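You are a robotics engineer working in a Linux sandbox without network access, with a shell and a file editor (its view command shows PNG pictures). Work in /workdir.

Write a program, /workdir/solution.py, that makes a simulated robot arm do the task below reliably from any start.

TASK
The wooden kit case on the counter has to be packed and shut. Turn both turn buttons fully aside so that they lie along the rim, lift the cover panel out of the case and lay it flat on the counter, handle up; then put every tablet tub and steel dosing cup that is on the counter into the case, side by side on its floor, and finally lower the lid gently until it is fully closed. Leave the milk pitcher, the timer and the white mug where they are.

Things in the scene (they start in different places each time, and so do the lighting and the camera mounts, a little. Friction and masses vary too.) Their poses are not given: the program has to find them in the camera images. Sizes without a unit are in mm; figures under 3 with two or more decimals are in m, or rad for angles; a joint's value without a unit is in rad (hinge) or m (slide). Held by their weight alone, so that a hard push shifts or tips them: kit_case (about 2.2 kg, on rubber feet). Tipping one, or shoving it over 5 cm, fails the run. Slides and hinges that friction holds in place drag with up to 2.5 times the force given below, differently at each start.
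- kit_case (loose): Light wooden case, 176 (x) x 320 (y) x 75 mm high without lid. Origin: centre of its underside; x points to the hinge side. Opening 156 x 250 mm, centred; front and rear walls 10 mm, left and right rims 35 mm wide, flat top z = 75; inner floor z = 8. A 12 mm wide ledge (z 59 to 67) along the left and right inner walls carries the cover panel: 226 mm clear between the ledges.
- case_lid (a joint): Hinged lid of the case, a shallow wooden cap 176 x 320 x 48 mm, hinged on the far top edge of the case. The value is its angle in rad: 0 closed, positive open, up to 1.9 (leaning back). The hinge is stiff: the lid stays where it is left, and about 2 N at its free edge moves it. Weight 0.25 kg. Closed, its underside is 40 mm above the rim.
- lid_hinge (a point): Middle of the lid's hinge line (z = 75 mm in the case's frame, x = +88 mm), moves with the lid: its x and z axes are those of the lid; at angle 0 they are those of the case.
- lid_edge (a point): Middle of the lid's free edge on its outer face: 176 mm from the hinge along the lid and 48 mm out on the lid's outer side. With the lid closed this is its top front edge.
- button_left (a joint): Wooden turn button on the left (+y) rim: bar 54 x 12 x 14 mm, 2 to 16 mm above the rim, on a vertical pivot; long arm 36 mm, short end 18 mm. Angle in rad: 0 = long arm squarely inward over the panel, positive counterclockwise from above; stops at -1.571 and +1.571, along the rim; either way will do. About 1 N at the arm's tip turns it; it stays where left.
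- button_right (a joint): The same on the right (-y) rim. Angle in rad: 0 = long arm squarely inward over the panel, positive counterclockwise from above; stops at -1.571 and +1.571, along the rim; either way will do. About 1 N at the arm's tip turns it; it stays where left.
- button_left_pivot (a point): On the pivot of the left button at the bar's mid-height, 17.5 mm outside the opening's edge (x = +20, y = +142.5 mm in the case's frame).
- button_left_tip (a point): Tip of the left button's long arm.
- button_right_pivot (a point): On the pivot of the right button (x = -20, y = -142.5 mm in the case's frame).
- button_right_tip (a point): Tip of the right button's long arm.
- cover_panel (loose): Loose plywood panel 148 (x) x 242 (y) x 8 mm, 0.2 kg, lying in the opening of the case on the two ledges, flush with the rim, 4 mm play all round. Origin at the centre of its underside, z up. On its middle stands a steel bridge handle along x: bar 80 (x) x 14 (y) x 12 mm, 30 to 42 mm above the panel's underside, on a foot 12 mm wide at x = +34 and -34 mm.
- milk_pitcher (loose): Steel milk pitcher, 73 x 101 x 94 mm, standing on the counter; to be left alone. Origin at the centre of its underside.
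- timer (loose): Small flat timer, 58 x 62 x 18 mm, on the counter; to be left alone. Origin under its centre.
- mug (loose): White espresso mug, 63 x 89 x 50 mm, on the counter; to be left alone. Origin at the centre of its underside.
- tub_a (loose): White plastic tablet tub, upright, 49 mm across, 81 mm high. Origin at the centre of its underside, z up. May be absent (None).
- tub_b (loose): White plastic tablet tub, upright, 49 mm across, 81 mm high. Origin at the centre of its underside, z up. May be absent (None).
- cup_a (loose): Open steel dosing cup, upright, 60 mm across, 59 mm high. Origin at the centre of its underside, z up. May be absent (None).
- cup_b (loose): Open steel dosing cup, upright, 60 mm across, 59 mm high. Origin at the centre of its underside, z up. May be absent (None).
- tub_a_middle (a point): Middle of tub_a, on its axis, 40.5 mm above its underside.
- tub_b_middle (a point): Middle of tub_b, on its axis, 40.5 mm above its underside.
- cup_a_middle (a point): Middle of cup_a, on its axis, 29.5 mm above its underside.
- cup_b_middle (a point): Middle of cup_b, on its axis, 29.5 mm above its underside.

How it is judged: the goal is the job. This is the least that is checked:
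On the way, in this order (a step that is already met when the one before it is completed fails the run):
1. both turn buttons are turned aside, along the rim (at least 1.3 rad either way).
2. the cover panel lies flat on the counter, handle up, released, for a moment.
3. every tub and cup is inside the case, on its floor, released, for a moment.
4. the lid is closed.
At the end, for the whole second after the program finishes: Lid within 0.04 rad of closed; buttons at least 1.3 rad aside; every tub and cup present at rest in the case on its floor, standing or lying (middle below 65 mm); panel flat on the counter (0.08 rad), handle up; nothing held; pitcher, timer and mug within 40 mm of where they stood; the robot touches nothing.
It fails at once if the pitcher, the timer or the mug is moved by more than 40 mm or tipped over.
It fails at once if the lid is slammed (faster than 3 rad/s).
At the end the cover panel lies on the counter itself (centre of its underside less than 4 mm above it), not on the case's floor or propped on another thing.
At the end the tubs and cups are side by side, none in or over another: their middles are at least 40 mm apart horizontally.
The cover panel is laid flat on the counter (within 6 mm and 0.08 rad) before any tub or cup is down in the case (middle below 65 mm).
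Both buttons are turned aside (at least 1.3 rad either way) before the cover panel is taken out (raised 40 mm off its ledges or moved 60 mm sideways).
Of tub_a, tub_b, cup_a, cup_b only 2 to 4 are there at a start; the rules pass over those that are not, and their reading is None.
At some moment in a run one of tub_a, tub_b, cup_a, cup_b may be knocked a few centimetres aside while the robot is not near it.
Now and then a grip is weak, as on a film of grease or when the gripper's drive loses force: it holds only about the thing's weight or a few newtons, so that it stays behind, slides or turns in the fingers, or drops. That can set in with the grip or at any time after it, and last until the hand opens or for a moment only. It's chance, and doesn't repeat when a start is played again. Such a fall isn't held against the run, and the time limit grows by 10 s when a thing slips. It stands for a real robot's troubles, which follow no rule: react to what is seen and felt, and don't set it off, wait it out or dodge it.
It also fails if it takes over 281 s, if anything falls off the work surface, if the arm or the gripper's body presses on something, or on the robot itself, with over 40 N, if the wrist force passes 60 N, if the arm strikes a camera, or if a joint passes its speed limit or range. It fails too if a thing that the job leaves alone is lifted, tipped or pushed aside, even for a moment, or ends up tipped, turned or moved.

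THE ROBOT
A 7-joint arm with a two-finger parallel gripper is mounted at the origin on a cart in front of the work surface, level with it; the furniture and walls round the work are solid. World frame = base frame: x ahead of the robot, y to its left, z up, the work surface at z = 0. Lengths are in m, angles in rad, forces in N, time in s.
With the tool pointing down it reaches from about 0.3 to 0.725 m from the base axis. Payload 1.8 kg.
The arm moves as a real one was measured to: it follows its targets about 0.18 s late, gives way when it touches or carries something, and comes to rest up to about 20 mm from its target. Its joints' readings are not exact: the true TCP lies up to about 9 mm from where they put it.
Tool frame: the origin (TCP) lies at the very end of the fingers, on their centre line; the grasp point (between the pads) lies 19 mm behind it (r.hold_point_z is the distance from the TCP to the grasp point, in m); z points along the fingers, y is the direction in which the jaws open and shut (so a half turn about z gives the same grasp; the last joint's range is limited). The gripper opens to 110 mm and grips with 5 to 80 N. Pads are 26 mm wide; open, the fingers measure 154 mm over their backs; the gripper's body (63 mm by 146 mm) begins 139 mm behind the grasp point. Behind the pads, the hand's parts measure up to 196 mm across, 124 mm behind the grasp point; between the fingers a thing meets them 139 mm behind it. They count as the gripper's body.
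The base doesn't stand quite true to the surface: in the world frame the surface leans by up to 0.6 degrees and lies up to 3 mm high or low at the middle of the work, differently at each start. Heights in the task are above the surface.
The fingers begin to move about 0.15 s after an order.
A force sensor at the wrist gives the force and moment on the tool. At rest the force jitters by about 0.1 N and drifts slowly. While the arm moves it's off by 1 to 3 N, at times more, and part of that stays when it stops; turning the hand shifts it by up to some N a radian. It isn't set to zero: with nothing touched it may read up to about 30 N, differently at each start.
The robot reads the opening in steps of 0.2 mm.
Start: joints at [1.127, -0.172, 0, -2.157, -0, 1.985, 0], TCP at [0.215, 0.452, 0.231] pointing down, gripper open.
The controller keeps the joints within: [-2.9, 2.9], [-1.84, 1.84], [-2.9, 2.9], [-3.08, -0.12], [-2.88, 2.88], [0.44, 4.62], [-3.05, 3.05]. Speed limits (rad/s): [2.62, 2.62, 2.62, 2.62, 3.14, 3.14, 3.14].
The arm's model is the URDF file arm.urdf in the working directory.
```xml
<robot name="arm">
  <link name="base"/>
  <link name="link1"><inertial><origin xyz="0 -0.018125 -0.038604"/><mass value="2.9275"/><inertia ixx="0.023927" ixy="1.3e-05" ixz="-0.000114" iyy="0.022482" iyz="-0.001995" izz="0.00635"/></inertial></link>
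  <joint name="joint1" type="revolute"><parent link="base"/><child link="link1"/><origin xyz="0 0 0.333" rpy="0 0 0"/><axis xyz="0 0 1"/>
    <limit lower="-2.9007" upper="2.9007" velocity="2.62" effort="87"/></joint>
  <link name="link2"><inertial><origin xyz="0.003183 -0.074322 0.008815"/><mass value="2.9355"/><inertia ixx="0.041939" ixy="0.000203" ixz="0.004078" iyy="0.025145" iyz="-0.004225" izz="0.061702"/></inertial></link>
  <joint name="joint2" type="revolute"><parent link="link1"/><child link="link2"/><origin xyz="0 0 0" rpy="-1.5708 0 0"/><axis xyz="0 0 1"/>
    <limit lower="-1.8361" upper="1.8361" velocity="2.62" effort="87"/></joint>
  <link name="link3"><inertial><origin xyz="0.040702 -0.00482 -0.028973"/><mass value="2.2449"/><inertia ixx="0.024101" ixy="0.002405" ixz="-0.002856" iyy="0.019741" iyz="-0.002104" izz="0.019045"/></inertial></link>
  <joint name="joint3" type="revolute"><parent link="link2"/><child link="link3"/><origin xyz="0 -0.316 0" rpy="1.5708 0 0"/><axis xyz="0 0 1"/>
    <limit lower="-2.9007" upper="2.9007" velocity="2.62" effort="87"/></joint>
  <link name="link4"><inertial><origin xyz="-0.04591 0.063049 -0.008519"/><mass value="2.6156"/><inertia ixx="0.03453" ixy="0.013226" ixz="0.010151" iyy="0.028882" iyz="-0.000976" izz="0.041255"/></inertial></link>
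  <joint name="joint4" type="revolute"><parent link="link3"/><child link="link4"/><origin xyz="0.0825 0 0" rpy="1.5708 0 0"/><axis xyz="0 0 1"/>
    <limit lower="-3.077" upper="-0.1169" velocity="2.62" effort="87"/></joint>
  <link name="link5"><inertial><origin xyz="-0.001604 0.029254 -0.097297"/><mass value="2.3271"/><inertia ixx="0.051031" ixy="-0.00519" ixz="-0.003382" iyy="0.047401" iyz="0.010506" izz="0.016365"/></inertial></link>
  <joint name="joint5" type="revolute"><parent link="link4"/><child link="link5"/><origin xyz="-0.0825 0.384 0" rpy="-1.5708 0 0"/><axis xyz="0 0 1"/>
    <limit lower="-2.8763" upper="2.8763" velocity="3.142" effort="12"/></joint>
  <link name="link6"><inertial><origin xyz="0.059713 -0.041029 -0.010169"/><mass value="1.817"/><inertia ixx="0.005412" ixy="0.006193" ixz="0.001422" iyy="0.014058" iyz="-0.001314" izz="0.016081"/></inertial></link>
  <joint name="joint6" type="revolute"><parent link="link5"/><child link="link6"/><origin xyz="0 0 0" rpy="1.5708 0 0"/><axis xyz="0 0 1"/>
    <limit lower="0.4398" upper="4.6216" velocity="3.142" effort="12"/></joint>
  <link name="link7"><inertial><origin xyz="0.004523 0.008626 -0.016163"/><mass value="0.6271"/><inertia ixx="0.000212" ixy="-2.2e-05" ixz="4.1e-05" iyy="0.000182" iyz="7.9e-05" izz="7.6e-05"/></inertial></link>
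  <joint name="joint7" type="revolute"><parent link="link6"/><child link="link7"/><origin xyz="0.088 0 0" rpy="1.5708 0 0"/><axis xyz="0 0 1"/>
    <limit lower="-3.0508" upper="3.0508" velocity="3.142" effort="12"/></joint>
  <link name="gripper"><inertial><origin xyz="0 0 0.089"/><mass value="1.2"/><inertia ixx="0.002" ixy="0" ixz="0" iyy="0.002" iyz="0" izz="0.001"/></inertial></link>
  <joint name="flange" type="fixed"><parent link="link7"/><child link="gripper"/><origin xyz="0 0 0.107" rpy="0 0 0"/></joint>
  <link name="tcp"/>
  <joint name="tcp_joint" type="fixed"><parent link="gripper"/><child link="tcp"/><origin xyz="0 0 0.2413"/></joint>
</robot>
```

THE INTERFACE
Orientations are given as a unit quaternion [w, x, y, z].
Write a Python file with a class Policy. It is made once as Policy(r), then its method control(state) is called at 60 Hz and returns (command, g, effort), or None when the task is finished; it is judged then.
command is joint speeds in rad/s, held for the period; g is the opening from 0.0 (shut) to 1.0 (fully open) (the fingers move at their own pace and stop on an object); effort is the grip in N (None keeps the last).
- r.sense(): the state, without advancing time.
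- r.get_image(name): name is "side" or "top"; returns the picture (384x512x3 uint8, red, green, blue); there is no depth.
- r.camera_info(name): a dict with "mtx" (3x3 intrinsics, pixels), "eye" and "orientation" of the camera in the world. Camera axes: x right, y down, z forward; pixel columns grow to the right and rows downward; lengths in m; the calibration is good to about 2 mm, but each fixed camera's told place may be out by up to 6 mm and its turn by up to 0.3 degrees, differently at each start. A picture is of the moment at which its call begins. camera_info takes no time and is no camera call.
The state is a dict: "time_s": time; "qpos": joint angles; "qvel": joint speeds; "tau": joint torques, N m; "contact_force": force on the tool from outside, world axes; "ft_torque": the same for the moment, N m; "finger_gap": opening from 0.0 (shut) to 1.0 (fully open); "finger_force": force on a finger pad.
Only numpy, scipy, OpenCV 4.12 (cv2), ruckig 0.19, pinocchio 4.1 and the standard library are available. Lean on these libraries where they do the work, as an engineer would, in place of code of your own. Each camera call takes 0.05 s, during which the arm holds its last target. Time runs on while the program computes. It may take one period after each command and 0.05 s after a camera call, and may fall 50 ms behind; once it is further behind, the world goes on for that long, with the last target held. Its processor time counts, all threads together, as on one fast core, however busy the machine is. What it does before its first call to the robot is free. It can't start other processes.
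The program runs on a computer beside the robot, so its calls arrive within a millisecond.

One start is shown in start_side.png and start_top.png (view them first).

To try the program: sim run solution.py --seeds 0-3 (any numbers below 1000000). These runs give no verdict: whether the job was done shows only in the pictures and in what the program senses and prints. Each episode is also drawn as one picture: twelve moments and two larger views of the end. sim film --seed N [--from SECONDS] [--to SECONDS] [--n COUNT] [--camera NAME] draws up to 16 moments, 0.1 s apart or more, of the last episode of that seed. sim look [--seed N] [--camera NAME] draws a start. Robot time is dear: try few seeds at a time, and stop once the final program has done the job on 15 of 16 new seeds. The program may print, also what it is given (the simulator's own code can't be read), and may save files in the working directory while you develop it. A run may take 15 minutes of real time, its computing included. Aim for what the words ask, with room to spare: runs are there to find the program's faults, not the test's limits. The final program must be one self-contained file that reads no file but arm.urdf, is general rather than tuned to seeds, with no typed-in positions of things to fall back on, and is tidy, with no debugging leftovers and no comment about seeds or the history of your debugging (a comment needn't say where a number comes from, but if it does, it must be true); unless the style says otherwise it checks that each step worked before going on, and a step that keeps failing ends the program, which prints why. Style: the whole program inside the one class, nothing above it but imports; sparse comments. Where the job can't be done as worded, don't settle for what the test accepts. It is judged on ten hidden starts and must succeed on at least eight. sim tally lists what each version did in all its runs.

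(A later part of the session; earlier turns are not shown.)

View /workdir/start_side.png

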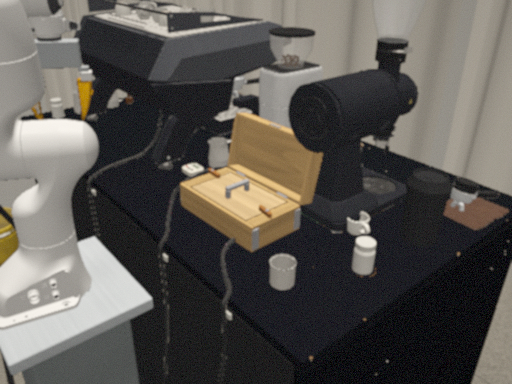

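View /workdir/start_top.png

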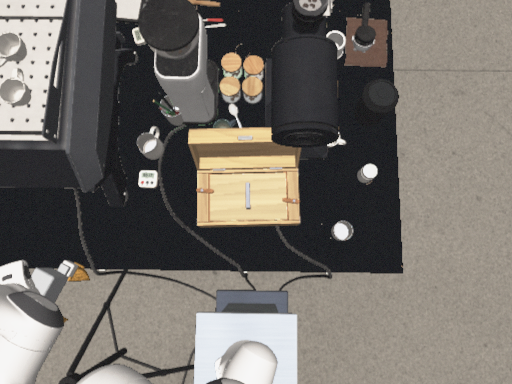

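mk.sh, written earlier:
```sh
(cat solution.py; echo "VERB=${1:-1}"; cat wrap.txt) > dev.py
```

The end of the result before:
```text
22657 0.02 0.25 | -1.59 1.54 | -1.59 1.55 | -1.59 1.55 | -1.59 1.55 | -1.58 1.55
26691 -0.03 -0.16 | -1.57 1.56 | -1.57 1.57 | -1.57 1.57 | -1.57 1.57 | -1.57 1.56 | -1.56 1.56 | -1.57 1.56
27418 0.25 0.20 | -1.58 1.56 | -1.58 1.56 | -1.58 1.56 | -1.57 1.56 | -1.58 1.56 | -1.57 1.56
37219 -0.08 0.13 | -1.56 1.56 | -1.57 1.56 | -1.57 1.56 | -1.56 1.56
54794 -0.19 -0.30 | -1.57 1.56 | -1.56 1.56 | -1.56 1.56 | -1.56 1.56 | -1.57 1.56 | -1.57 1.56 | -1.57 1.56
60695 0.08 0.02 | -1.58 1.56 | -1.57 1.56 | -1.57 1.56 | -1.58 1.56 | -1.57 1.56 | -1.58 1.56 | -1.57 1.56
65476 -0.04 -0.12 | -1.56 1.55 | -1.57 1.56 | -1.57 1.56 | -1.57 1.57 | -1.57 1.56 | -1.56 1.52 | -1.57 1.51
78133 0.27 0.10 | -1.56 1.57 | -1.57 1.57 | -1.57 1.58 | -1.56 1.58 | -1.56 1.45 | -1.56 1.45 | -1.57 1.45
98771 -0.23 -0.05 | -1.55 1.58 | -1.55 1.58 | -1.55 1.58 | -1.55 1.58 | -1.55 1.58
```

```bash
cd /workdir; sed -i 's/< 1.43\]/< 1.47]/' solution.py; sed -n 1,420p solution.py; sh mk.sh 0; cat dev.py inj.txt > devinj.py; sim run devinj.py --seeds 5,9,10,11 | grep -v WARN | cut -c1-260
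```

```text
import contextlib
import itertools
from collections import deque

import cv2
import numpy as np
import pinocchio as pin
import ruckig
from scipy.interpolate import BPoly
from scipy.optimize import least_squares
from scipy.spatial.distance import cdist
from scipy.spatial.transform import Rotation


class Policy:
    """Packs and shuts the kit case.

    All planning is in the top camera's frame, which is tied to the arm's by touching the case.
    A pose is (x, y, z, yaw, lean): fingers down, the hand leaning back about the jaws' axis.
    """

    DT = 1 / 60
    KP, KI = 0.6, 2.5
    ZOOM = 2
    RIM, FLOOR = 0.075, 0.008
    SIZES = {"tub": (0.0245, 0.081), "cup": (0.030, 0.059)}
    SLOTS = ((0.036, 0.052), (-0.036, 0.052), (0.036, -0.052), (-0.036, -0.052))
    STROKE, PAD = 0.110, 0.013
    LEAN = 0.18
    TRAVEL = 0.17

    # Fixed furniture: the usable counter (x0, x1, y0, y1), the espresso machine's front, the grinder's barrel.
    COUNTER = (0.285, 0.76, -0.495, 0.52)
    MACHINE_X = 0.475
    GRINDER = ((0.62, -0.07), (0.62, -0.25), (0.80, -0.25))

    # The arm's drive, for feedforward: springs and dampers in the joints and at the flange, and the joints' losses.
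    STIFFNESS = (np.diag([40.0, 30, 50, 25, 35, 25, 10]), np.diag([400.0, 400, 400, 15, 15, 15]))
    DAMPING = (np.diag([4.6, 6.3, 5.4, 5.1, 3.1, 2.1, 1.1]), np.diag([35.0, 35, 35, 2, 2, 2]))
    ROTOR = np.array([0.07, 0.12, 0.1, 0.1, 0.06, 0.03, 0.03])
    FRICTION = np.array([0.65, 0.85, 0.6, 0.65, 0.7, 0.6, 0.3])

    class Fault(Exception):
        pass

    def __init__(self, r):
        self.r = r
        self.model = pin.buildModelFromUrdf("arm.urdf")
        self.model.gravity = pin.Motion.Zero()
        self.data = self.model.createData()
        self.tcp, self.flange = self.model.getFrameId("tcp"), self.model.getFrameId("gripper")
        self.cams, self.img, self.wood, self.pale = {}, {}, {}, {}
        self.case = self.lid = self.scenery = self.state = None
        self.to_arm = np.eye(4)
        self.forces, self.squeezes = deque(maxlen=12), deque(maxlen=3)
        self.opening, self.effort = self.STROKE, 40.0
        self.held, self.bad_grasps = None, []
        self.registered = self.panel_felt_down = self.lid_felt_shut = False
        self.steps = self.job()

    def control(self, state):
        first, self.state = self.state is None, state
        self.forces.append(np.array(state["contact_force"]))
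        self.squeezes.append(state["finger_force"])
        if first:
            self.start()
        try:
            next(self.steps)
        except StopIteration:
            return None
        except self.Fault as why:
            print(f"Stopped: {why}")
            return None
        return self.servo(), self.opening / self.STROKE, self.effort

    def start(self):
        self.target = np.array(self.state["qpos"])
        self.trim, self.slack = np.zeros(7), np.zeros(7)
        self.restart(self.target)
        p, R = self.forward(self.target)
        self.home = self.pose = np.r_[p, np.arctan2(R[1, 0], R[0, 0]), 0]
        for name in ("top", "side"):
            info = self.r.camera_info(name)
            K = np.array(info["mtx"], float)
            K[:2] *= self.ZOOM
            K[:2, 2] += (self.ZOOM - 1) / 2
            R = Rotation.from_quat(np.roll(info["orientation"], -1)).as_matrix()
            self.cams[name] = (K, R, np.array(info["eye"], float))

    # ---------------------------------------------------------------- the job

    def job(self):
        self.look()
        count = len(self.things)
        if not 2 <= count <= 4:
            raise self.Fault(f"found {count} tubs and cups, where there should be 2 to 4")
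        spot = self.panel_spot()
        yield from self.repeat("turning the buttons", self.shut_buttons, self.turn_buttons, 4)
        yield from self.repeat("laying the panel down", lambda: not self.panel_down(), lambda: self.move_panel(spot), 5)
        yield from self.repeat("packing", self.unpacked, self.pack_one, count + 5)
        packed = len(self.packed())
        if packed < count:
            print(f"Nothing is left on the counter, but only {packed} of {count} things can be made out in the case.")
        yield from self.repeat("turning the buttons back aside", self.shut_buttons, self.turn_buttons, 3)
        yield from self.repeat("closing the lid", lambda: self.lid > 0.15 or not self.lid_felt_shut, self.close_lid, 3)
        print(f"Lid shut on {packed} of {count} things.")

    def repeat(self, name, pending, step, tries):
        """Do the step, stand back and look, until the pictures show nothing left of it."""
        why = "the pictures do not show it done"
        for _ in range(tries):
            if not pending():
                return
            try:
                yield from step()
            except self.Fault as fault:
                why = fault
                print(f"{self.state['time_s']:.0f} s, {name}: {why}")
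                yield from self.withdraw()
            yield from self.travel(self.home)
            self.look()
        if pending():
            raise self.Fault(f"{name} keeps failing: {why}")

    def withdraw(self):
        """Set down whatever is still in the fingers, and rise."""
        if self.gripping():
            with contextlib.suppress(self.Fault):
                yield from self.touch((0, 0, -1), self.pose[2] - 0.005, 4, speed=0.05, rest=0)
        if self.held:
            yield from self.release()
        yield from self.move(np.r_[self.pose[:2], max(self.pose[2], self.TRAVEL), self.pose[3:]], speed=0.1, limit=35)

    def register(self):
        """Feel for the panel and two walls of the case, and shift the camera's frame on to the arm's."""
        self.opening, self.effort = 0, 30.0
        corner = self.PAD * np.sin(self.LEAN)
        yield from self.travel(self.case_pose(-0.03, 0.07, self.TRAVEL, lean=self.LEAN))
        heights = []
        for y in (0.07, -0.07):
            yield from self.move(self.case_pose(-0.03, y, 0.14, lean=self.LEAN))
            yield from self.move(self.case_pose(-0.03, y, self.RIM + 0.022, lean=self.LEAN), speed=0.15)
            heights.append((yield from self.probe((0, 0, -1), 0.045))[2] - corner - self.RIM)
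            yield from self.move(self.case_pose(-0.03, y, 0.14, lean=self.LEAN))
        tilt = np.eye(4)
        tilt[2, :2] = (heights[0] - heights[1]) / 0.14 * self.turn(self.case[2])[:2, 1]
        tilt[2, 3] = np.mean(heights) - tilt[2, :2] @ self.case[:2]
        self.reframe(tilt)

        miss = np.zeros(3)
        for wall, inward, yaw in (((-0.088, 0, 0), (1, 0, 0), 0), ((-0.05, 0.16, 0), (0, -1, 0), np.pi / 2)):
            touching = np.subtract(wall, np.multiply(inward, self.PAD))
            x, y, _ = touching - np.multiply(inward, 0.03)
            yield from self.move(self.case_pose(x, y, 0.125, yaw))
            yield from self.move(self.case_pose(x, y, self.RIM - 0.015, yaw), speed=0.12, limit=12)
            hit = yield from self.probe(self.turn(self.case[2]) @ inward, 0.06)
            miss += (self.to_case(hit) - touching) * np.abs(inward)
            yield from self.move(self.case_pose(x, y, 0.125, yaw))
        shift = np.eye(4)
        shift[:3, 3] = self.turn(self.case[2]) @ miss
        self.reframe(shift)
        self.registered = True

    def shut_buttons(self):
        return [side for side in (1, -1) if abs(self.button_angle(side)) < 1.47]

    def turn_buttons(self):
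        sides = self.shut_buttons()
        self.opening, self.effort = 0, 30.0
        if self.registered:
            yield from self.travel(self.case_pose(-0.03, 0.12 * sides[0], self.TRAVEL, lean=self.LEAN))
        else:
            yield from self.register()
        for side in sides:
            rearward = side * self.button_angle(side)
            way = 1 if rearward > 0.7 else -1
            low = self.RIM + 0.0035 + self.PAD * np.sin(self.LEAN)

            def at(along, inward, z):
                return self.case_pose(0.02 * side + way * along, side * (0.1425 - inward), z, lean=self.LEAN)

            behind = -0.029 - 0.036 * np.sin(max(-way * rearward, 0))
            yield from self.move(at(behind, 0.026, 0.135))
            yield from self.move(at(behind, 0.026, low), speed=0.08, limit=10)
            yield from self.move(at(0.012, 0.028, low), at(0.021, 0.024, low), speed=0.04, limit=14)
            yield from self.touch(self.turn(self.case[2])[:, 1] * side, 0.02, 6, speed=0.012, rest=0)
            yield from self.move(at(0.021, 0.026, low + 0.004), speed=0.06)
            yield from self.move(at(0.021, 0.026, 0.135))

    def panel_down(self):
        return self.panel_felt_down and self.handle is not None and self.handle[2] < 0.056

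    def move_panel(self, spot):
        if self.handle is None:
            raise self.Fault("the panel's handle is not in sight")
        x, y, top, yaw, _ = self.handle
        self.opening = 0.05
        yield from self.travel((x, y, max(top + 0.03, self.TRAVEL), yaw, 0))
        yield from self.move((x, y, top + 0.005, yaw, 0))
        yield from self.touch((0, 0, -1), 0.033, 4, speed=0.04)
        yield from self.grip(0.010, 0.022, 60.0)
        below = self.where()[2] - (top - 0.042)
        high = self.RIM + 0.045 + below
        yield from self.move((x, y, max(high, self.pose[2] + 0.02), yaw, 0), speed=0.06, limit=16, firm=True)
        yield from self.move((*spot, high, 0, 0), speed=0.2, limit=14)
        yield from self.move((*spot, below + 0.04, 0, 0), speed=0.1, limit=14)
        if not (yield from self.touch((0, 0, -1), 0.06, 6, speed=0.025)):
            raise self.Fault("the panel did not meet the counter")
        self.panel_felt_down = self.pose[2] < 0.042
        yield from self.release(0.03)
        yield from self.move((*spot, self.TRAVEL, 0, 0))

    def packed(self):
        return [t for t in self.things if t["base"] == self.FLOOR]

    def unpacked(self):
        return [t for t in self.things if t["base"] != self.FLOOR]

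    def pack_one(self):
        _, thing, yaw, opening = max((self.plan_grasp(t) for t in self.unpacked()), key=lambda plan: plan[0])
        height = 0.030 if thing["lying"] else 0.042
        carry = self.RIM + 0.04 + height

        def at(xy, z, yaw):
            pose = np.r_[xy[:2], z, yaw, self.LEAN]
            pose[:3] += self.r.hold_point_z * self.attitude(pose)[:, 2]
            return pose

        pick = thing["middle"]
        slot = self.plan_slot(thing, yaw)
        before = self.pale["side"]
        self.opening = opening
        yield from self.travel(at(pick, thing["base"] + 0.17, yaw))
        if self.has_moved(thing, before):
            raise self.Fault(f"the {thing['kind']} has moved")
        drop = self.pose[2] - at(pick, thing["base"] + height, yaw)[2]
        if (yield from self.touch((0, 0, -1), drop, 4, speed=0.07, rest=0)) and self.pose[2] > thing["base"] + height:
            self.bad_grasps.append((pick, yaw))
            raise self.Fault(f"the fingers met something on the way down to the {thing['kind']}")
        yield from self.grip(0.036, 0.09, 40.0)
        yield from self.move(at(pick, max(carry, thing["base"] + height + 0.02), yaw), speed=0.12, firm=True)
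        # Come in over the side of the case, in front of the lid and the grinder.
        local = self.to_case(slot)
        gate = self.from_case((min(local[0], 0) - 0.02, np.clip(self.to_case(pick)[1], -0.24, 0.24), 0))
        yield from self.move(at(gate, carry, self.case[2]), at(slot, carry, self.case[2]), speed=0.2, limit=12)
        yield from self.touch((0, 0, -1), carry - self.FLOOR - height + 0.012, 3.5, speed=0.045)
        yield from self.release()
        yield from self.move(at(slot, 0.19, self.case[2]), speed=0.15)

    def close_lid(self):
        """Push the lid's outer side with the shut fingers, keeping to the same spot on it all the way down."""
        self.opening, self.effort = 0, 30.0
        lean, y = 0.2, 0.08

        def at(angle):
            along = min(angle, np.pi / 2 - lean)
            corner = self.on_lid(angle, 0.176, y, 0.048) - 0.032 * np.array([-np.cos(along), 0, np.sin(along)])
            return self.case_pose(*(corner + self.PAD * np.array([np.cos(lean), 0, np.sin(lean)])), lean=lean)

        first, last = self.lid + 0.15, 0.1
        over = at(first)
        over[:3] -= 0.08 * self.attitude(over)[:, 2]
        height = max(over[2], self.on_lid(self.lid, 0.176, y, 0)[2] + 0.04)
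        yield from self.travel(self.case_pose(-0.06, y, height, lean=lean))
        yield from self.move(np.r_[over[:2], height, over[3:]], speed=0.2)
        yield from self.move(over)
        yield from self.move(at(first), speed=0.08, limit=10)
        yield from self.follow(lambda u: at(first + u * (last - first)), 0.18 * (first - last), 0.06, 20)
        pressed = yield from self.touch((0, 0, -1), 0.035, 8, speed=0.015, rest=0)
        self.lid_felt_shut = pressed and self.pose[2] < at(0)[2] + 0.003
        yield from self.move(self.pose + (0, 0, 0.06, 0, 0), speed=0.15)

    # ---------------------------------------------------------------- planning

    def case_pose(self, x, y, z, yaw=0.0, lean=0.0):
        return np.r_[self.from_case((x, y, z)), self.case[2] + yaw, lean]

    def panel_spot(self):
        """The barest panel-sized patch of counter left of the case."""
        x0, _, _, y1 = self.COUNTER
        left = self.from_case([(-0.088, 0.16, 0), (0.088, 0.16, 0)])[:, 1].max()
        xs, ys = np.arange(x0, self.MACHINE_X, 0.005), np.arange(left + 0.015, y1, 0.005)
        grid = np.stack(np.meshgrid(xs, ys, [0.0], indexing="ij"), -1)[:, :, 0]
        bright = self.sample("top", grid, self.img["top"]).max(2)
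        clutter = np.maximum(bright - np.median(bright) - 12, 0) * (self.sample("top", grid, self.wood["top"]) == 0)
        cost = cv2.matchTemplate(np.float32(clutter), np.ones((35, 53), np.float32), cv2.TM_CCORR)
        cost += 5 * np.abs(np.arange(len(cost)) - (len(cost) - 1) / 2)[:, None] + np.arange(cost.shape[1])
        i, j = np.unravel_index(cost.argmin(), cost.shape)
        return xs[i + 17], ys[j + 26]

    @staticmethod
    def polyline(corners):
        return np.vstack([np.linspace(a, b, 30) for a, b in itertools.pairwise(corners)])[:, :2]

    def plan_grasp(self, thing):
        """The yaw and opening that keep fingers and hand clear of the surroundings, with a score."""
        low = [t["solid"][:, :2] for t in self.things if t is not thing] + [self.bystanders]
        if thing["base"] == 0:
            low.append(self.from_case(self.box(np.linspace(-0.088, 0.088, 30), np.linspace(-0.16, 0.16, 54), (0,)))[:, :2])
        low = np.vstack(low)
        lid = self.from_case([(0.13, -0.16, 0), (0.088, -0.16, 0), (0.088, 0.16, 0)])
        tall = np.vstack([self.polyline(self.GRINDER), self.polyline(lid)])
        x, y, _ = thing["middle"]
        radius, length = self.SIZES[thing["kind"]]
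        if thing["lying"]:
            # Across the axis, or by the ends, which leaves a tub the better way round for the case.
< truncated lines 307-332 >
... / step))), value)

        free = np.uint8((np.abs(cells) < half - step / 2).all(-1))
        for other in self.packed():
            fill(free, self.to_case(other["solid"]), -half, 0)
        body = (thing["solid"] - thing["middle"]) @ self.turn(yaw)
        reach = body[:, 1].max() + 0.018
        shape = np.zeros((81, 81), np.uint8)
        fill(shape, body, -40 * step, 1)
        fill(shape, np.array(list(itertools.product((-self.PAD, self.PAD), (-reach, reach)))), -40 * step, 1)
        room = step * cv2.erode(cv2.distanceTransform(free, cv2.DIST_L2, 5), shape)
        detour = np.min([np.linalg.norm(cells - slot, axis=-1) + 0.008 * k for k, slot in enumerate(self.SLOTS)], axis=0)
        score = np.minimum(room, 0.012) - 0.08 * detour - (room == 0)
        if room.max() == 0:
            raise self.Fault("no room is left on the case's floor")
        return self.from_case((*cells[np.unravel_index(score.argmax(), score.shape)], 0))

    # ---------------------------------------------------------------- motion

    @staticmethod
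    def turn(angle):
        return pin.utils.rotate("z", float(angle))

    def attitude(self, pose):
        return self.turn(pose[3]) @ pin.utils.rotate("y", -float(pose[4])) @ np.diag([1.0, -1, -1])

    def forward(self, q):
        pin.framesForwardKinematics(self.model, self.data, q)
        frame = self.data.oMf[self.tcp]
        return frame.translation.copy(), frame.rotation.copy()

    def inverse(self, pose):
        p, R = (self.to_arm @ np.r_[pose[:3], 1])[:3], self.attitude(pose)
        q = self.wanted.copy()
        for _ in range(3):
            now, turned = self.forward(q)
            J = pin.computeFrameJacobian(self.model, self.data, q, self.tcp, pin.LOCAL_WORLD_ALIGNED)
            J = np.vstack([J, np.eye(7)[2]])
            q += np.linalg.solve(J.T @ J + 1e-5 * np.eye(7), J.T @ np.r_[p - now, pin.log3(R @ turned.T), -q[2]])
        if np.linalg.norm(p - now) > 0.002 or min((q - self.model.lowerPositionLimit).min(), (self.model.upperPositionLimit - q).min()) < 0.06:
            self.restart(self.wanted)
            raise self.Fault("the place is out of reach")
        return q

    def where(self):
        return np.linalg.solve(self.to_arm, np.r_[self.forward(self.state["qpos"])[0], 1])[:3]

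    def reframe(self, change):
        self.to_arm = self.to_arm @ change
        self.pose = np.r_[np.linalg.solve(change, np.r_[self.pose[:3], 1])[:3], self.pose[3:]]

    def restart(self, q):
        self.wanted = np.array(q)
        self.past = deque([self.wanted] * 6, maxlen=6)

    def servo(self):
        """Feed the arm's dynamics forward, and close a PI loop on the path as it was a dead time ago."""
        self.past.append(self.wanted)
        rate = (self.past[-1] - self.past[-2]) / self.DT
        accel = (self.past[-1] - 2 * self.past[-2] + self.past[-3]) / self.DT**2
        self.slack = np.clip(self.slack + rate * self.DT / 0.001, -1, 1)
        J = pin.computeFrameJacobian(self.model, self.data, self.wanted, self.flange, pin.LOCAL_WORLD_ALIGNED)
        K, D = (joints + J.T @ flange @ J for joints, flange in (self.STIFFNESS, self.DAMPING))
        torque = pin.rnea(self.model, self.data, self.wanted, rate, accel) + self.ROTOR * accel + D @ rate + self.FRICTION * self.slack
        error = self.past[0] - self.state["qpos"]
        self.trim = np.clip(self.trim + self.KI * error * self.DT, -0.09, 0.09)
        target = self.wanted + np.linalg.solve(K, torque) + self.KP * error + self.trim
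        limit = 0.7 * self.model.velocityLimit
        speed = np.clip((target - self.target) / self.DT, -limit, limit)
        self.target = self.target + speed * self.DT
        return speed

    def wait(self, seconds):
        for _ in range(round(seconds / self.DT)):
            yield

    def follow(self, path, length, speed, limit, stop=None, firm=False):
        """Run along path(0..1); True if stop(force) ended it early.

        Too much force or a lost grip is a fault, and with firm so is a grip that feels weak.
        """
        length = max(length, 1e-4)
        timer, order, now = ruckig.Ruckig(1, self.DT), ruckig.InputParameter(1), ruckig.OutputParameter(1)
        order.target_position = [length]
        order.max_velocity, order.max_acceleration, order.max_jerk = [speed], [min(0.9, 6 * speed)], [4.0]
        zero = np.mean(self.forces, axis=0)
        settling, slipped = 12, False
        while settling:
            if timer.update(order, now) == ruckig.Result.Finished:
seed 5: ran (167.49 s, 3.44 s of it while the program computed)
  peaks (forces smoothed over 0.04 s; joint_speed as a share of its limit): {'wrist_N': 9.23, 'joint_speed': 0.39}
  printed:
    id 78133
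    0.0 look 0 [ 0.514  0.035 -0.069] lid 1.657 btn 0.28 0.10 h [ 0.511  0.035  0.108 -0.059  0.   ] | cup b0.0 [ 0.47  -0.399] 0.93; cup b0.0 [ 0.392 -0.303] 1.00; tub b0.0 [ 0.5   -0.299] 1.00; tub b0.0 [ 0.57 -0.37] 1.00
    12.2 frame [0.    0.    0.002] twist 0.0000 slope 0.0092
    24.8 frame [ 0.006 -0.     0.002] twist 0.0000 slope 0.0092
    45.8 look 1 [ 0.514  0.035 -0.068] lid 1.658 btn -1.56 1.57 h [ 0.511  0.035  0.108 -0.062  0.   ] | cup b0.0 [ 0.47  -0.399] 0.93; cup b0.0 [ 0.392 -0.303] 1.00; tub b0.0 [ 0.5   -0.298] 1.00; tub b0.0 [ 0.57 -0.37] 1.00
    54.7 INJECT [-0.07   0.142  0.134]
    56 s, laying the panel down: the thing slipped out
    59.3 look 2 [ 0.514  0.035 -0.066] lid 1.660 btn -1.57 1.57 h [ 0.416  0.268  0.084 -0.097  0.   ] | cup b0.0 [ 0.486 -0.438] 0.96; cup b0.0 [ 0.392 -0.303] 1.00; tub b0.0 [ 0.5   -0.298] 1.00; tub b0.0 [ 0.57 -0.37] 1.00
    75.5 look 3 [ 0.514  0.035 -0.069] lid 1.658 btn -1.57 1.58 h [0.381 0.367 0.044 0.004 0.   ] | cup b0.0 [ 0.487 -0.438] 0.96; cup b0.0 [ 0.392 -0.303] 1.00; tub b0.0 [ 0.5   -0.299] 1.00; tub b0.0 [ 0.57 -0.37] 1.00
    75.5   slot [0.036 0.051] tub yaw -0.10
    85.8 INJECT [ 0.002 -0.258  0.138]
    87 s, packing: the thing slipped out
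    91.5 look 4 [ 0.514  0.035 -0.068] lid 1.658 btn -1.56 1.58 h [0.381 0.367 0.044 0.005 0.   ] | cup b0.0 [ 0.487 -0.438] 0.94; cup b0.0 [ 0.392 -0.303] 1.00; tub b0.0 [ 0.494 -0.151] 0.94; tub b0.0 [ 0.57 -0.37] 1.00
    91.5   slot [0.036 0.051] cup yaw -0.10
    111.6 look 5 [ 0.514  0.036 -0.069] lid 1.657 btn -1.56 1.58 h [0.381 0.367 0.044 0.006 0.   ] | cup b0.0 [ 0.487 -0.438] 0.96; cup b0.008 [0.038 0.052] 0.88; tub b0.0 [ 0.494 -0.151] 0.94; tub b0.0 [ 0.57 -0.37] 1.00
    111.6   slot [-0.036  0.051] tub yaw -0.10
    123.2 INJECT [-0.031 -0.115  0.138]
    124 s, packing: the thing slipped out
    128.4 look 6 [ 0.514  0.036 -0.069] lid 1.658 btn -1.56 1.58 h [0.381 0.367 0.044 0.006 0.   ] | cup b0.0 [ 0.487 -0.438] 0.96; cup b0.008 [0.038 0.052] 0.91; tub b0.0 [ 0.494 -0.151] 0.94; tub-LYING b0.008 [-0.045  0.036] 0.97
    128.4   slot [ 0.036 -0.053] tub yaw 1.40
    148.8 look 7 [ 0.514  0.035 -0.068] lid 1.659 btn -1.56 1.58 h [0.381 0.367 0.044 0.005 0.   ] | cup b0.0 [ 0.487 -0.438] 0.94; cup b0.008 [0.038 0.052] 0.89; tub b0.008 [ 0.033 -0.052] 0.98; tub-LYING b0.008 [-0.045  0.036] 0.97
    148.8   slot [-0.036 -0.059] cup yaw -0.10
    160.7 INJECT [-0.037 -0.104  0.138]
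    161 s, packing: the thing slipped out
    165.6 look 8 [ 0.514  0.035 -0.068] lid 1.658 btn -1.56 1.58 h [0.381 0.367 0.044 0.005 0.   ] | cup b0.008 [-0.036 -0.041] 1.00; cup b0.008 [0.038 0.052] 0.91; tub-LYING b0.008 [-0.044  0.046] 0.96; tub b0.008 [ 0.033 -0.052] 0.96
    Lid shut on 4 of 4 things.
seed 9: ran (131.87 s, 2.5 s of it while the program computed)
  peaks (forces smoothed over 0.04 s; joint_speed as a share of its limit): {'wrist_N': 12.05, 'joint_speed': 0.38}
  printed:
    id 38440
    0.0 look 0 [0.524 0.002 0.084] lid 1.669 btn -0.05 0.01 h [0.523 0.004 0.11  0.086 0.   ] | cup b0.0 [ 0.53  -0.308] 0.97; tub b0.0 [ 0.393 -0.314] 0.98; tub b0.0 [ 0.606 -0.363] 1.00
    12.3 frame [0.    0.    0.002] twist 0.0000 slope -0.0031
    24.4 frame [-0.001 -0.003  0.002] twist 0.0000 slope -0.0031
    45.1 look 1 [0.524 0.002 0.084] lid 1.670 btn -1.58 1.56 h [0.523 0.004 0.11  0.089 0.   ] | cup b0.0 [ 0.475 -0.262] 0.95; tub b0.0 [ 0.393 -0.314] 1.00; tub b0.0 [ 0.606 -0.364] 0.98
    53.4 INJECT [-0.016  0.048  0.134]
    55 s, laying the panel down: the thing slipped out
    58.2 look 2 [0.524 0.001 0.088] lid 1.675 btn 1.63 1.56 h [0.48  0.097 0.13  0.043 0.05 ] | cup b0.0 [ 0.475 -0.262] 0.95; tub b0.0 [ 0.393 -0.314] 0.98; tub b0.0 [ 0.606 -0.364] 0.98
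    74.8 look 3 [0.524 0.002 0.084] lid 1.669 btn -1.58 1.57 h [0.379 0.364 0.046 0.006 0.   ] | cup b0.0 [ 0.475 -0.262] 0.95; tub b0.0 [ 0.393 -0.314] 0.98; tub b0.0 [ 0.606 -0.363] 1.00
    74.8   slot [0.036 0.051] cup yaw 0.10
    85.2 INJECT [-0.026 -0.2    0.138]
    94.0 look 4 [0.524 0.002 0.084] lid 1.669 btn -1.58 1.57 h [0.379 0.364 0.046 0.003 0.   ] | cup b0.008 [0.029 0.053] 0.96; tub b0.0 [ 0.393 -0.314] 1.00; tub b0.0 [ 0.606 -0.364] 0.98
    94.0   slot [-0.036  0.051] tub yaw 0.10
    114.1 look 5 [0.524 0.002 0.084] lid -4.614 btn -1.58 1.57 h [0.379 0.364 0.046 0.012 0.   ] | cup b0.008 [0.029 0.053] 0.94; tub b0.008 [-0.037  0.051] 1.00; tub b0.0 [ 0.606 -0.363] 1.00
    114.1   slot [ 0.036 -0.053] tub yaw 0.10
    124.9 INJECT [ 0.018 -0.144  0.138]
    126 s, packing: the thing slipped out
    130.0 look 6 [0.524 0.002 0.083] lid 1.668 btn -1.58 1.57 h [0.379 0.364 0.046 0.008 0.   ] | cup b0.008 [0.029 0.052] 0.98; tub-LYING b0.008 [-0.036 -0.089] 0.79; tub b0.008 [-0.037  0.05 ] 0.98
    Lid shut on 3 of 3 things.
seed 10: ran (151.79 s, 2.01 s of it while the program computed)
  peaks (forces smoothed over 0.04 s; joint_speed as a share of its limit): {'wrist_N': 8.75, 'joint_speed': 0.39}
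  printed:
    id 11065
    0.0 look 0 [ 0.521 -0.003 -0.11 ] lid 1.764 btn 0.30 0.20 h [ 0.523 -0.004  0.108 -0.109  0.   ] | tub b0.0 [ 0.395 -0.296] 1.00; tub b0.0 [ 0.473 -0.403] 1.00
    11.5 frame [0.    0.    0.005] twist 0.0000 slope 0.0044
    24.3 frame [ 0.008 -0.004  0.005] twist 0.0000 slope 0.0044
    45.6 look 1 [ 0.521 -0.003 -0.11 ] lid 1.763 btn -1.57 1.58 h [ 0.523 -0.004  0.108 -0.11   0.   ] | tub b0.0 [ 0.395 -0.296] 1.00; tub b0.0 [ 0.517 -0.411] 1.00
    53.9 INJECT [-0.008  0.017  0.134]
    55 s, laying the panel down: the thing slipped out
    58.9 look 2 [ 0.506 -0.003 -0.103] lid 1.885 btn -1.70 -1.56 h [ 0.494  0.066  0.124 -0.094  0.   ] | tub b0.0 [ 0.395 -0.296] 1.00; tub b0.0 [ 0.517 -0.411] 1.00
    76.0 look 3 [ 0.521 -0.003 -0.108] lid 1.764 btn -1.58 1.57 h [ 0.376  0.368  0.04  -0.015  0.   ] | tub b0.0 [ 0.395 -0.296] 1.00; tub b0.0 [ 0.517 -0.411] 1.00
    76.0   slot [0.036 0.051] tub yaw -0.10
    85.0 INJECT [-0.091 -0.304  0.14 ]
    86 s, packing: the thing slipped out
    91.1 look 4 [ 0.521 -0.003 -0.11 ] lid 1.766 btn -1.57 1.58 h [ 0.376  0.368  0.04  -0.015  0.   ] | cup-LYING b0.0 [ 0.396 -0.205] 0.63; tub b0.0 [ 0.517 -0.411] 1.00; cup-LYING b0.0 [ 0.393 -0.181] 0.73
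    91.1   slot [0.036 0.051] cup yaw -1.56
    112.8 look 5 [ 0.521 -0.003 -0.109] lid 1.766 btn -1.58 1.58 h [ 0.563  0.043  0.026 -0.056  0.   ] | tub b0.0 [ 0.517 -0.411] 1.00; tub-LYING b0.008 [0.033 0.051] 0.86
    112.8   slot [ 0.036 -0.053] tub yaw -0.10
    122.8 INJECT [ 0.021 -0.326  0.138]
    124 s, packing: the thing slipped out
    128.7 look 6 [ 0.521 -0.003 -0.111] lid 1.764 btn -1.57 1.58 h [ 0.563  0.043  0.026 -0.048  0.   ] | tub-LYING b0.0 [ 0.466 -0.215] 0.91; tub-LYING b0.008 [0.032 0.051] 0.88
    128.7   slot [ 0.026 -0.053] tub yaw 1.46
    150.0 look 7 [ 0.521 -0.003 -0.11 ] lid 1.765 btn -1.57 1.58 h [ 0.563  0.043  0.026 -0.091  0.   ] | tub-LYING b0.008 [0.033 0.051] 0.89; tub-LYING b0.008 [ 0.026 -0.051] 0.94
    Lid shut on 2 of 2 things.
seed 11: ran (186.7 s, 2.62 s of it while the program computed)
  peaks (forces smoothed over 0.04 s; joint_speed as a share of its limit): {'wrist_N': 10.08, 'joint_speed': 0.41}
  printed:
    id 44464
    0.0 look 0 [ 0.465  0.013 -0.135] lid 1.838 btn 0.07 -0.06 h [ 0.463  0.015  0.108 -0.138  0.   ] | cup b0.0 [ 0.393 -0.297] 0.97; cup b0.0 [ 0.462 -0.392] 0.95; tub b0.0 [ 0.509 -0.286] 0.96
    12.4 frame [ 0.     0.    -0.001] twist 0.0000 slope -0.0026
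    25.0 frame [ 0.014  0.002 -0.001] twist 0.0000 slope -0.0026
    45.8 look 1 [ 0.465  0.013 -0.135] lid 1.837 btn -1.58 1.55 h [ 0.463  0.016  0.108 -0.137  0.   ] | cup b0.0 [ 0.393 -0.297] 0.97; cup b0.0 [ 0.514 -0.378] 0.93; tub b0.0 [ 0.509 -0.286] 0.96
    54.4 INJECT [-0.036  0.087  0.134]
    56 s, laying the panel down: the thing slipped out
    59.2 look 2 [ 0.465  0.013 -0.134] lid 1.841 btn -0.75 1.55 h [ 0.418  0.261  0.088 -0.035  0.05 ] | cup b0.0 [ 0.394 -0.297] 0.97; cup b0.0 [ 0.514 -0.378] 0.92; tub b0.0 [ 0.508 -0.285] 0.96
    75.1 look 3 [ 0.465  0.014 -0.135] lid 1.840 btn -1.54 1.55 h [ 0.38   0.37   0.038 -0.003  0.   ] | cup b0.0 [ 0.394 -0.297] 0.97; cup b0.0 [ 0.514 -0.378] 0.92; tub b0.0 [ 0.509 -0.286] 0.96
    75.1   slot [0.036 0.051] cup yaw -0.10
    84.5 INJECT [-0.026 -0.308  0.137]
    86 s, packing: the thing slipped out
    90.5 look 4 [ 0.465  0.014 -0.135] lid 1.841 btn -1.54 1.56 h [ 0.38   0.37   0.038 -0.005  0.   ] | cup b0.0 [ 0.514 -0.378] 0.90; cup-LYING b0.0 [ 0.371 -0.339] 1.00; tub b0.0 [ 0.508 -0.286] 0.96
    90.5   slot [0.036 0.051] tub yaw -1.00
    111.0 look 5 [ 0.465  0.014 -0.135] lid 1.841 btn -1.54 1.56 h [ 0.38   0.37   0.038 -0.004  0.   ] | cup b0.0 [ 0.514 -0.378] 0.92; cup-LYING b0.0 [ 0.371 -0.339] 1.00; tub b0.008 [0.042 0.053] 0.98
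    111.0   slot [-0.036  0.051] cup yaw -0.10
    121.6 INJECT [ 0.008 -0.248  0.138]
    123 s, packing: the thing slipped out
    127.3 look 6 [ 0.465  0.014 -0.136] lid 1.840 btn -1.54 1.56 h [ 0.38   0.37   0.038 -0.004  0.   ] | cup-LYING b0.0 [ 0.371 -0.339] 1.00; cup-LYING b0.0 [ 0.412 -0.273] 1.00; tub b0.008 [0.042 0.053] 0.98
    127.3   slot [-0.036  0.051] cup yaw -1.69
    149.4 look 7 [ 0.465  0.014 -0.136] lid 1.840 btn -1.54 1.56 h [ 0.38   0.37   0.038 -0.004  0.   ] | cup-LYING b0.0 [ 0.371 -0.339] 1.00; cup-LYING b0.008 [-0.028  0.052] 0.87; tub b0.008 [0.042 0.053] 0.98
    149.4   slot [ 0.036 -0.053] cup yaw 1.32
    159.7 INJECT [-0.03  -0.297  0.126]
    161 s, packing: the thing slipped out
    165.7 look 8 [ 0.465  0.014 -0.137] lid 1.839 btn -1.54 1.56 h [ 0.38   0.37   0.038 -0.003  0.   ] | cup-LYING b0.0 [ 0.395 -0.235] 0.89; cup-LYING b0.008 [-0.028  0.052] 0.83; tub b0.008 [0.042 0.053] 0.98
    165.7   slot [ 0.036 -0.053] cup yaw 0.52
    184.9 look 9 [ 0.465  0.014 -0.137] lid 1.839 btn -1.54 1.56 h [ 0.38   0.37   0.038 -0.004  0.   ] | cup-LYING b0.008 [-0.028  0.052] 0.84; cup-LYING b0.008 [ 0.032 -0.052] 0.90; tub b0.008 [0.042 0.053] 0.98
    Lid shut on 3 of 3 things.
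seed 5 drawn, picture: /workdir/pics/film_41_5.png
seed 9 drawn, picture: /workdir/pics/film_41_9.png
seed 10 drawn, picture: /workdir/pics/film_41_10.png
seed 11 drawn, picture: /workdir/pics/film_41_11.png
4 run
```

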